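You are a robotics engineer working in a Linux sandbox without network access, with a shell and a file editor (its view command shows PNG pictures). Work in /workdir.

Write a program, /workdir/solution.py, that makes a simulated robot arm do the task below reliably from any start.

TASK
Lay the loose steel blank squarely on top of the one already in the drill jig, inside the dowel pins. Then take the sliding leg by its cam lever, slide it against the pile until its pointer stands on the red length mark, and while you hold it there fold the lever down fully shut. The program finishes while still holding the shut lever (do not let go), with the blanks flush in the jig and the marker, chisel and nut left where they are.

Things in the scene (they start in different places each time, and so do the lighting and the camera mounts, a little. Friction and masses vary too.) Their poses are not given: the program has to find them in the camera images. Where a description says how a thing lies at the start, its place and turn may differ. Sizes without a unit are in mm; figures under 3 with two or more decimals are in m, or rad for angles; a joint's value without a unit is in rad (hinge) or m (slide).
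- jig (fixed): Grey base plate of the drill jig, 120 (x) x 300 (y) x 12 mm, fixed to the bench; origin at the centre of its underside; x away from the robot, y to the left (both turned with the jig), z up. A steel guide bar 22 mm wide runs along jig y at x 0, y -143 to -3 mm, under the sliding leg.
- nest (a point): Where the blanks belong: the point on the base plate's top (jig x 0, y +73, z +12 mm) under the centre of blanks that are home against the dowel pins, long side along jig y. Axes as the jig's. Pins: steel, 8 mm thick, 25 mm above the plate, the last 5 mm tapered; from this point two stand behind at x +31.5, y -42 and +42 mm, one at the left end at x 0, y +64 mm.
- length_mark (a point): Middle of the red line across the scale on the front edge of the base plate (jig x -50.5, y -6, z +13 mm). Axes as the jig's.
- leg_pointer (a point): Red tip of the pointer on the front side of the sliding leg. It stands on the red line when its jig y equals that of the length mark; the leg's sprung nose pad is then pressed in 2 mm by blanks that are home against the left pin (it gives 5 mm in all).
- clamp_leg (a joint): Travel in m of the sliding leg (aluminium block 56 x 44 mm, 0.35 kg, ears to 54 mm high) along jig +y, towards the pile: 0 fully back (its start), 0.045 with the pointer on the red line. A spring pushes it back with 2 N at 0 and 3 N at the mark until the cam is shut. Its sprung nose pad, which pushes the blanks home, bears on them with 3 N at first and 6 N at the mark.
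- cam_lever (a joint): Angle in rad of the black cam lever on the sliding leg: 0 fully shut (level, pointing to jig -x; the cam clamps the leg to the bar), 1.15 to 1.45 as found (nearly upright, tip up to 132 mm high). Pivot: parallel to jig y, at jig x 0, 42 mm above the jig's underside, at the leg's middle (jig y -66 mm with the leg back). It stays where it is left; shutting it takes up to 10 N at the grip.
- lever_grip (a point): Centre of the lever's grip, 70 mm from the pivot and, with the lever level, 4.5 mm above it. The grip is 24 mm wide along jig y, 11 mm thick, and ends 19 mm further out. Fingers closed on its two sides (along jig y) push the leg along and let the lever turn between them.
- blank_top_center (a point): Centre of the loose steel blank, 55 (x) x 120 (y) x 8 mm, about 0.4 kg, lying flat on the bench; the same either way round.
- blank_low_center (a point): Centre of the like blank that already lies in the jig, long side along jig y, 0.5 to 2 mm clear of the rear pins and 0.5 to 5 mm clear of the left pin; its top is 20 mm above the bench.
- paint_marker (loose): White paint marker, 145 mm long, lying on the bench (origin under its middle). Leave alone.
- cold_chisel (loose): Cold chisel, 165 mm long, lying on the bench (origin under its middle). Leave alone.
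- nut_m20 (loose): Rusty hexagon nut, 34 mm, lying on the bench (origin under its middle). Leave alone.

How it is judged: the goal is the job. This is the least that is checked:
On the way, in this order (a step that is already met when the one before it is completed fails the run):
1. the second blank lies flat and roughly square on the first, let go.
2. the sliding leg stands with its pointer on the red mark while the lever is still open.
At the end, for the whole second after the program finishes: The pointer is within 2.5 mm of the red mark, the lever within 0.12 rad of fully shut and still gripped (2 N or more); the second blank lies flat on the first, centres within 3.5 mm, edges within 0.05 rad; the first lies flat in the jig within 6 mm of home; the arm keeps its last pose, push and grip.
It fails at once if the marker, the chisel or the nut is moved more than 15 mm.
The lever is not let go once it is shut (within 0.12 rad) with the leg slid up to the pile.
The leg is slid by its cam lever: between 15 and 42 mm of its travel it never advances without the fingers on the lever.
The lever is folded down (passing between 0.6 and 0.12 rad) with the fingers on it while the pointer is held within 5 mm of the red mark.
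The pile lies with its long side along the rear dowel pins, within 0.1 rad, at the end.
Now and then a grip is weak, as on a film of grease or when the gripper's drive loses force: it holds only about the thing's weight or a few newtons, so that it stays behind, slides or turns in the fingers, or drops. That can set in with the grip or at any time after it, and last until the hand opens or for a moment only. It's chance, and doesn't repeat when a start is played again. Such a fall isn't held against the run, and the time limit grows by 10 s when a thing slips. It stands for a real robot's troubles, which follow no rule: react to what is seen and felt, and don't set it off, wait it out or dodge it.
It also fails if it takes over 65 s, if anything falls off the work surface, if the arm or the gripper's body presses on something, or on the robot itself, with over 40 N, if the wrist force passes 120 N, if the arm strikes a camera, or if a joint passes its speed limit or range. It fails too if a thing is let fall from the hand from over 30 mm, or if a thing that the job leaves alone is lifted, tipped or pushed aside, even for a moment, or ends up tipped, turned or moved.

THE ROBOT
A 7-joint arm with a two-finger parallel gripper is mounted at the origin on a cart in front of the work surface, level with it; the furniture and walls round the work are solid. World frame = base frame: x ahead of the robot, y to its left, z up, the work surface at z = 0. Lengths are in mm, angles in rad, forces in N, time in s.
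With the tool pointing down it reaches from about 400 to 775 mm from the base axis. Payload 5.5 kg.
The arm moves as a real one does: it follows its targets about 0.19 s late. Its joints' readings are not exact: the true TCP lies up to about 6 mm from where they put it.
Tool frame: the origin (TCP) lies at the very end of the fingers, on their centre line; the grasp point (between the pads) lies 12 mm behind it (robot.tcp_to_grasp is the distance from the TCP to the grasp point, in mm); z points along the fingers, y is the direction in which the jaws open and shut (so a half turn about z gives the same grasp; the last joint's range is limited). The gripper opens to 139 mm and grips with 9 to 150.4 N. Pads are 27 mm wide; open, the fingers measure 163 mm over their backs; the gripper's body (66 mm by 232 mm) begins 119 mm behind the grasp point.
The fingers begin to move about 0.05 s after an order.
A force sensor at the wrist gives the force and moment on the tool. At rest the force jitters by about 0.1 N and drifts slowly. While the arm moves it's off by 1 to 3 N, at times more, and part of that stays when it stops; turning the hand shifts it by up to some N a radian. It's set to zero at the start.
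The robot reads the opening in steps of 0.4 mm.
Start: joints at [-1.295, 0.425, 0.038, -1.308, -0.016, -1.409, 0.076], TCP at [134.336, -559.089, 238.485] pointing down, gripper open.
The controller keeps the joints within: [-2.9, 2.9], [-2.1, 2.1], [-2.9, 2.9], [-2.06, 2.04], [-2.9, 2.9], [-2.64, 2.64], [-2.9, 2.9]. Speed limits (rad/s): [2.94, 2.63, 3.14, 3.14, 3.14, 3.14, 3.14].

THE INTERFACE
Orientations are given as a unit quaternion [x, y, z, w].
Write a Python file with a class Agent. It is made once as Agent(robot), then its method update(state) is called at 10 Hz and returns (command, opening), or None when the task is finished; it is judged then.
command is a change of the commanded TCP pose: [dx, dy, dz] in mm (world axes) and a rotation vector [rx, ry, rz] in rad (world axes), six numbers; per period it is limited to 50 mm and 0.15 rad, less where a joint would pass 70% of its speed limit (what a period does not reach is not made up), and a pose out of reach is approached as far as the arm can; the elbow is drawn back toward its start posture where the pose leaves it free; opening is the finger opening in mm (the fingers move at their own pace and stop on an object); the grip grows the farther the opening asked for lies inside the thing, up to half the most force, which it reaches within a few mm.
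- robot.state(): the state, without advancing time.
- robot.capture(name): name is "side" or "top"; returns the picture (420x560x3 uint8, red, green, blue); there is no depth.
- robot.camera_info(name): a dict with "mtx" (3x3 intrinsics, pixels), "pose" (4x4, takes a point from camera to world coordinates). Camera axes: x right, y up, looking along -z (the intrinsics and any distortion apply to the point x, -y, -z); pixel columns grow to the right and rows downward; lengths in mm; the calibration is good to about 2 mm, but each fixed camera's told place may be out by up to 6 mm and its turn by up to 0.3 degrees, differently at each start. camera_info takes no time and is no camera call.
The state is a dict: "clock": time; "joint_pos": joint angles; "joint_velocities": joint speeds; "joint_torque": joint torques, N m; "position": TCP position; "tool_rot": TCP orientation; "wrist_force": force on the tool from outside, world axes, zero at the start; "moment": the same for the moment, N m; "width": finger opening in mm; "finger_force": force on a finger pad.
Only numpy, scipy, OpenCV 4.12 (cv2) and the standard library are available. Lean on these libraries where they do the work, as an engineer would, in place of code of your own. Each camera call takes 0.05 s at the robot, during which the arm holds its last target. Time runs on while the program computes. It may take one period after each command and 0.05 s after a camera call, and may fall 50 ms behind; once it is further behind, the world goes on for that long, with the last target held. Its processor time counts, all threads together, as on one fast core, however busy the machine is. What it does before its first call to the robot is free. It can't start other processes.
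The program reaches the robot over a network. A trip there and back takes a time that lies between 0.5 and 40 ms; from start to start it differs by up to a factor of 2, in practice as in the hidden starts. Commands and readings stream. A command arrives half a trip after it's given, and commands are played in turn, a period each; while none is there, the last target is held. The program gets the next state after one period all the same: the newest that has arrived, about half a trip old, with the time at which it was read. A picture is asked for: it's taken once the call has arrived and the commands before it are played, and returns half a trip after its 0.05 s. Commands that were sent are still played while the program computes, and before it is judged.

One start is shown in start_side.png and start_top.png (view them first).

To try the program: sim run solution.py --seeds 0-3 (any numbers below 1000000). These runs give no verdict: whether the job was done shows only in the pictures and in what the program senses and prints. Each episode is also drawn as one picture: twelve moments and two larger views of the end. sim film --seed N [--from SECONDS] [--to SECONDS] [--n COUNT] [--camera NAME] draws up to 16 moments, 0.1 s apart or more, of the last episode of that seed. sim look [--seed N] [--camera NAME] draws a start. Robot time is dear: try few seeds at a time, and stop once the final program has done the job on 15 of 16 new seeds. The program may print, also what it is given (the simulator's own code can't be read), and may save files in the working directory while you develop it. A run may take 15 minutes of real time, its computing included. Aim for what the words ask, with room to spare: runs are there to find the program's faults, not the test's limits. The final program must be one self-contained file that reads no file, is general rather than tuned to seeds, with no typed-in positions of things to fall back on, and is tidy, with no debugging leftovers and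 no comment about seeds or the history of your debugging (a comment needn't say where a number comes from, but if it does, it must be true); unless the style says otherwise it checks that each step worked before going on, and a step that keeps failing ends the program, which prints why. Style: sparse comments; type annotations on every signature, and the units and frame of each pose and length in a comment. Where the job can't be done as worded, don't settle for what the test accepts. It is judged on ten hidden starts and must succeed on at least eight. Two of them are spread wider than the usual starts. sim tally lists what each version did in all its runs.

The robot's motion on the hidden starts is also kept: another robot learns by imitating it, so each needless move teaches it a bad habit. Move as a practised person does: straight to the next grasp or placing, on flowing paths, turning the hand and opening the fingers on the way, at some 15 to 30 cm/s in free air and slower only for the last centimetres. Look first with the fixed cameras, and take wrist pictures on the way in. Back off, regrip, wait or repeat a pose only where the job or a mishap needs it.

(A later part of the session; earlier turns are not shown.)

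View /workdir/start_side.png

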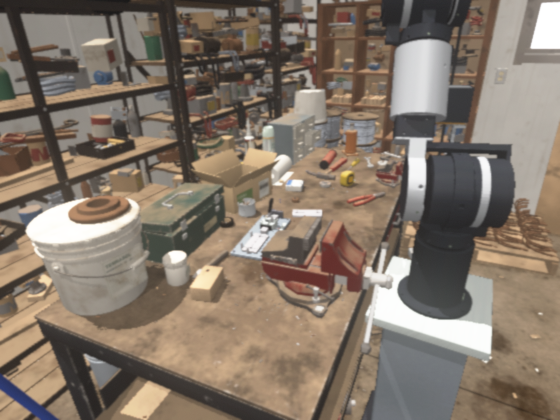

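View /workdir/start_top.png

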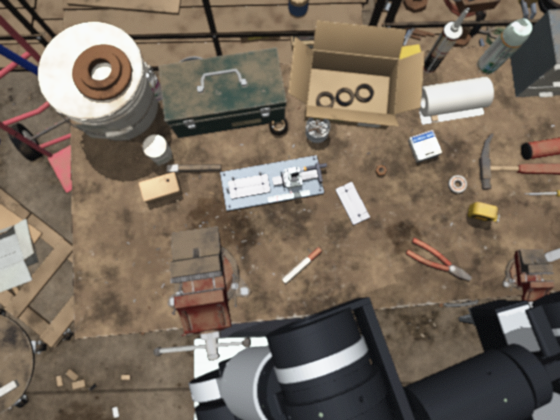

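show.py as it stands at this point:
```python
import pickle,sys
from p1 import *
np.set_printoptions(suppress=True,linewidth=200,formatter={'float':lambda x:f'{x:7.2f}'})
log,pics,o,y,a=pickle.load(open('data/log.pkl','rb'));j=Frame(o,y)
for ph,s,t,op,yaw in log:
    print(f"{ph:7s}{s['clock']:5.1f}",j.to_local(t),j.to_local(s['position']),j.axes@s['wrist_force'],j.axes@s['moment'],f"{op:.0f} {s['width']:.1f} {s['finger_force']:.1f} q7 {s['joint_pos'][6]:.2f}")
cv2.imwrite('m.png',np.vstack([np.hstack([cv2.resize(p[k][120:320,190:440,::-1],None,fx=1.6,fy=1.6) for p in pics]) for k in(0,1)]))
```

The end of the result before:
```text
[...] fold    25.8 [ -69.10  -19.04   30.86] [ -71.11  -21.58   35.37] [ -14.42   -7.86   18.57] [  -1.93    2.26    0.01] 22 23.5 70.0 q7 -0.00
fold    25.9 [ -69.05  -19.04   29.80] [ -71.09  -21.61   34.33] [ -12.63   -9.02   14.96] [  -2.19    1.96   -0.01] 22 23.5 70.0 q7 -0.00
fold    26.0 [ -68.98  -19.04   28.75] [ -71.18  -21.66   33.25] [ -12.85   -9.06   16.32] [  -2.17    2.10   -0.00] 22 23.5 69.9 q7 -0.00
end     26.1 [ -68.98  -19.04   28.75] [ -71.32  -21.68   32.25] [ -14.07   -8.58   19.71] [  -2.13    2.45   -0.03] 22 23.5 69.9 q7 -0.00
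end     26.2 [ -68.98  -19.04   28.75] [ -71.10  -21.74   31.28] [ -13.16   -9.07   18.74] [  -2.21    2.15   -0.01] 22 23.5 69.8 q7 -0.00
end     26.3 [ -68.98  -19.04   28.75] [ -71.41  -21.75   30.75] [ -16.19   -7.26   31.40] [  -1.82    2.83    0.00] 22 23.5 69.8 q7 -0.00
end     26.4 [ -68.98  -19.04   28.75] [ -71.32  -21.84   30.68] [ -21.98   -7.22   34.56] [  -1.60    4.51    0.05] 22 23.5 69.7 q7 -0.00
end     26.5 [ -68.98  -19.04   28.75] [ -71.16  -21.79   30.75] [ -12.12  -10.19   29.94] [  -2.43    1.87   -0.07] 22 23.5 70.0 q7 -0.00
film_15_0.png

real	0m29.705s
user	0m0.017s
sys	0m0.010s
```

View /workdir/pics/film_15_0.png

View /workdir/m.png

```bash
cd /workdir; python3 show.py | sed -n 108,132p
```

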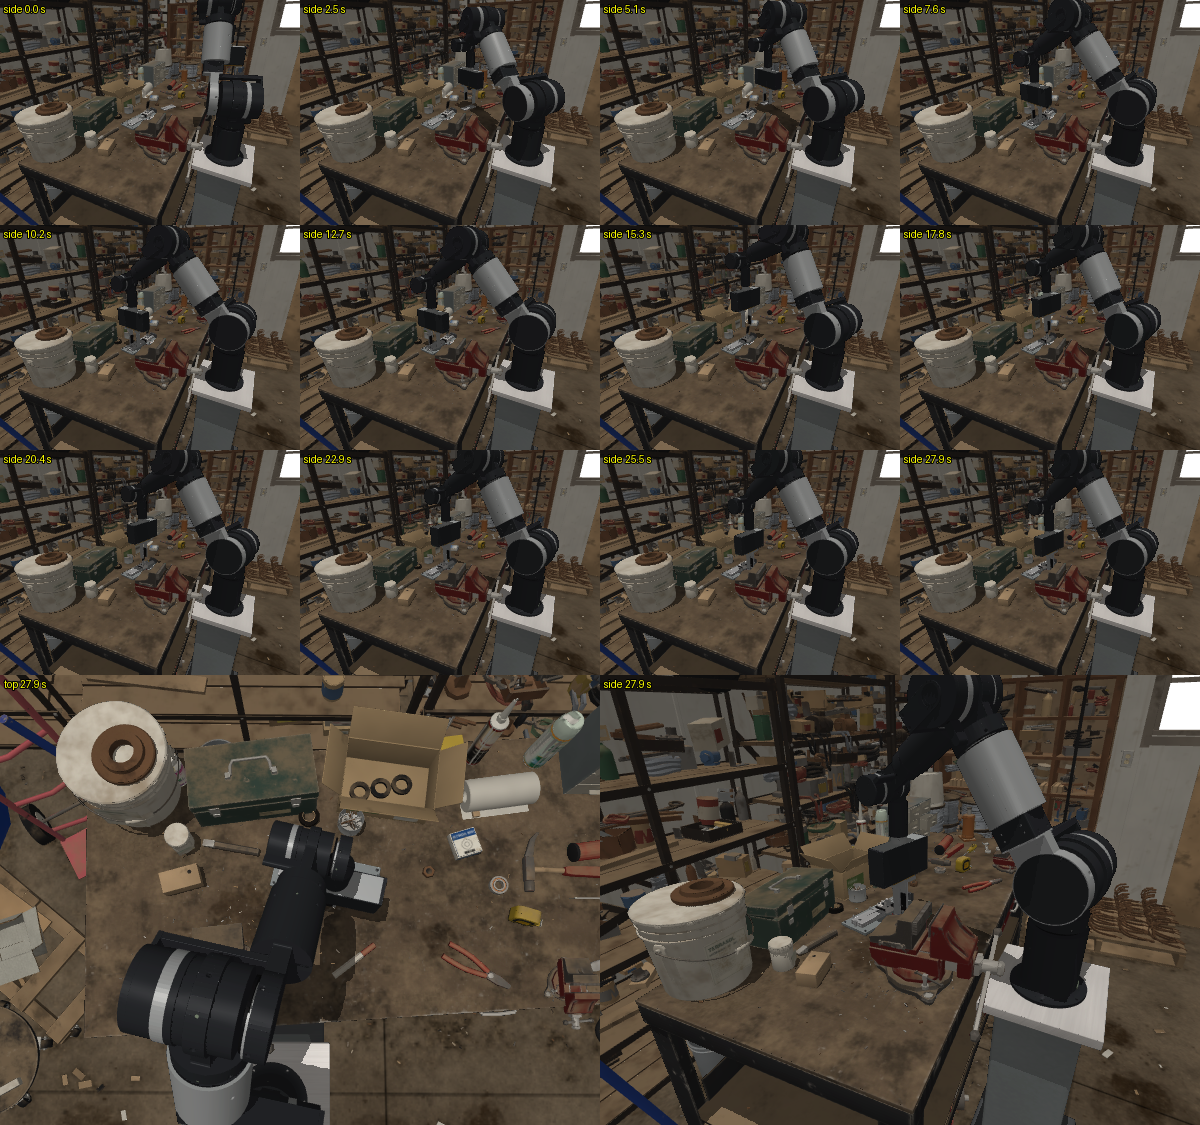

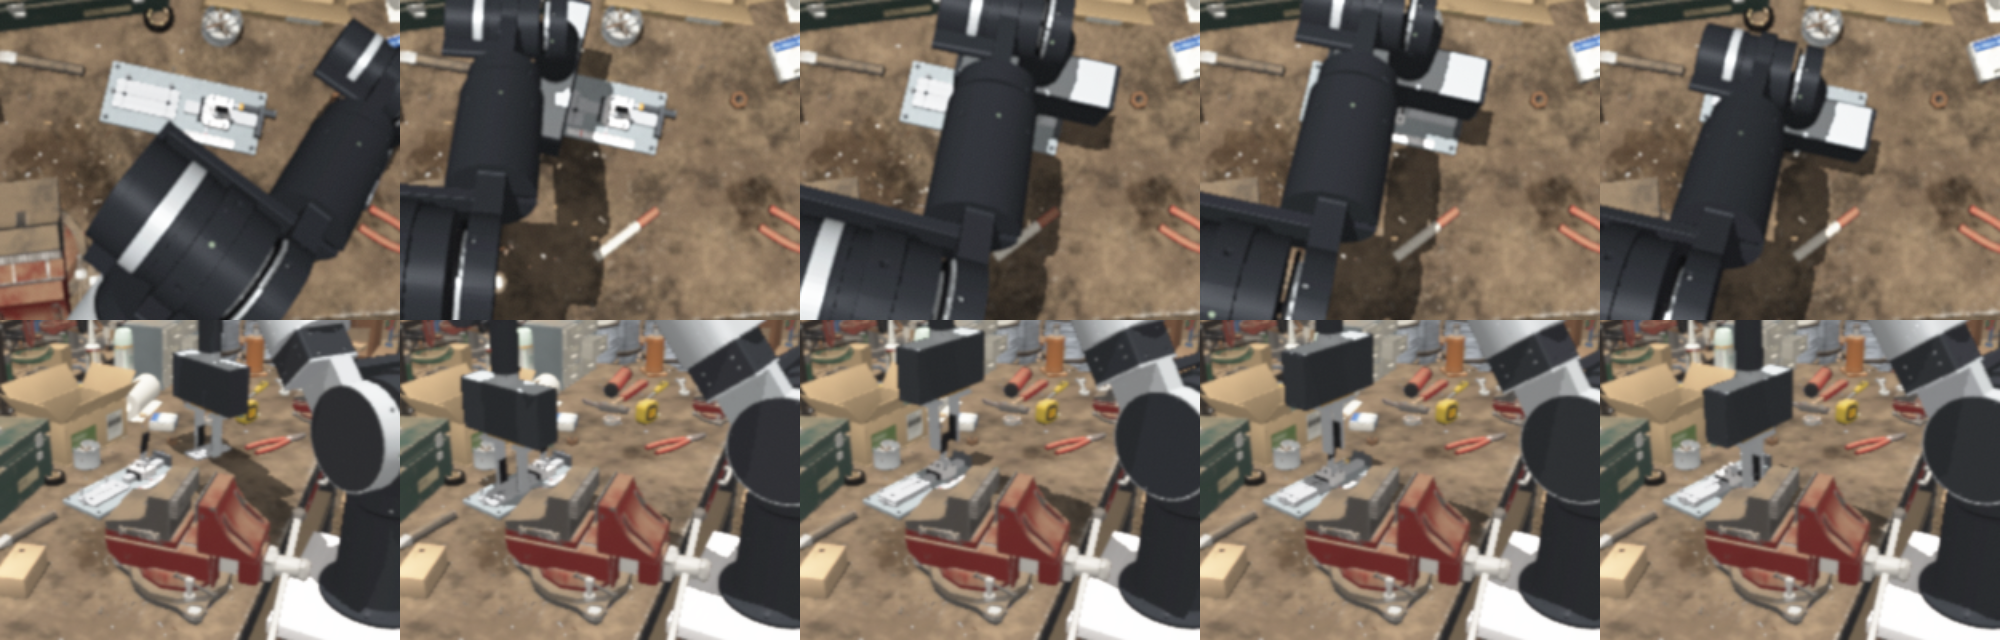

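```text
left    11.3 [  -0.52   72.38   29.60] [  -0.53   74.61   29.83] [   0.31   -0.42   -3.88] [   0.02   -0.02   -0.01] 45 54.2 75.2 q7 1.75
down    11.4 [  -0.52   72.38   28.80] [  -0.46   73.47   29.84] [   0.37   -0.31   -4.00] [   0.01   -0.03    0.01] 45 54.2 75.2 q7 1.75
down    11.5 [  -0.52   72.38   28.00] [  -0.44   72.83   29.83] [   0.37   -0.13   -4.37] [   0.02   -0.02   -0.00] 45 54.2 75.2 q7 1.75
down    11.6 [  -0.52   72.38   27.20] [  -0.49   72.47   29.74] [   0.33   -0.07   -4.02] [   0.03   -0.04    0.02] 45 54.2 75.2 q7 1.75
down    11.7 [  -0.52   72.38   26.40] [  -0.30   72.30   29.40] [   0.51   -0.13   -3.89] [   0.01   -0.03    0.02] 45 54.2 75.2 q7 1.75
down    11.8 [  -0.52   72.38   25.60] [  -0.25   72.07   28.64] [   0.68    0.04   -3.87] [   0.04   -0.03    0.03] 45 54.2 75.2 q7 1.75
down    11.9 [  -0.52   72.38   24.80] [  -0.40   71.90   27.53] [   0.86   -0.10   -4.09] [   0.02   -0.03    0.01] 45 54.2 75.2 q7 1.75
down    12.0 [  -0.52   72.38   24.00] [  -0.52   71.75   26.57] [   0.74   -0.13   -4.09] [   0.03   -0.03    0.01] 45 54.2 75.2 q7 1.75
down    12.1 [  -0.52   72.38   23.20] [  -0.45   71.55   25.80] [   0.60   -0.14   -4.11] [   0.03   -0.06    0.01] 45 54.2 75.2 q7 1.75
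down    12.2 [  -0.52   72.38   22.40] [  -0.41   71.40   25.01] [   0.54   -0.11   -3.17] [   0.07    0.01    0.00] 45 54.2 75.2 q7 1.75
down    12.3 [  -0.52   72.38   24.42] [  -0.38   71.29   24.42] [  -1.59    0.79    8.32] [   0.21    0.52    0.04] 45 54.2 75.2 q7 1.75
down    12.4 [  -0.52   72.38   24.42] [  -0.26   71.25   24.11] [  -2.49    0.09    8.34] [   0.03    0.76   -0.01] 45 54.2 75.2 q7 1.75
open    12.5 [  -0.52   72.38   24.42] [  -0.28   71.26   24.04] [  -0.85   -0.15    6.47] [  -0.02    0.38   -0.02] 66 54.2 75.2 q7 1.74
open    12.6 [  -0.52   72.38   24.42] [  -0.36   71.27   23.99] [  -0.67   -0.16   -0.67] [  -0.01    0.15    0.00] 66 57.6 0.0 q7 1.74
open    12.7 [  -0.52   72.38   24.42] [  -0.38   71.59   23.97] [   0.34   -0.06   -0.24] [   0.02   -0.00   -0.01] 66 64.8 0.0 q7 1.74
tolever 12.8 [  -0.52   72.38   26.41] [  -0.39   71.84   24.00] [   0.48    0.24   -0.01] [   0.03   -0.03    0.00] 66 65.9 0.0 q7 1.74
tolever 12.9 [  -0.52   72.38   29.71] [  -0.63   71.84   24.02] [   0.41    0.12   -0.09] [   0.03   -0.01   -0.00] 66 65.9 0.0 q7 1.74
tolever 13.0 [  -0.52   72.38   36.12] [  -1.08   71.90   24.34] [   0.70   -0.17   -0.47] [   0.03   -0.03   -0.01] 66 65.9 0.0 q7 1.74
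tolever 13.1 [  -0.52   72.38   45.19] [  -1.16   71.91   26.25] [   0.63    0.27   -0.90] [   0.02   -0.03   -0.00] 66 65.9 0.0 q7 1.74
tolever 13.2 [  -0.52   72.38   56.87] [  -1.03   71.77   30.70] [   0.47   -0.07   -0.53] [   0.03   -0.04   -0.01] 66 65.9 0.0 q7 1.74
tolever 13.3 [  -0.52   72.38   71.13] [  -0.84   71.59   37.80] [   0.94   -0.15   -1.20] [   0.02   -0.02    0.01] 65 65.9 0.0 q7 1.74
tolever 13.4 [  -0.52   72.38   86.93] [  -0.72   72.05   47.39] [   0.56   -0.17   -0.72] [   0.01   -0.04   -0.00] 64 65.2 0.0 q7 1.74
tolever 13.5 [  -0.52   72.29  102.52] [  -0.66   72.98   59.28] [   0.17    0.39   -0.86] [   0.03   -0.03   -0.02] 64 64.8 0.0 q7 1.73
tolever 13.6 [  -0.64   71.03  115.94] [  -0.42   73.01   73.41] [   0.29    0.13   -1.02] [   0.02   -0.03   -0.01] 63 64.1 0.0 q7 1.69
tolever 13.7 [  -0.91   68.23  126.93] [  -0.19   72.94   88.73] [   0.38   -0.11   -0.33] [   0.02   -0.02   -0.00] 63 63.7 0.0 q7 1.64
```

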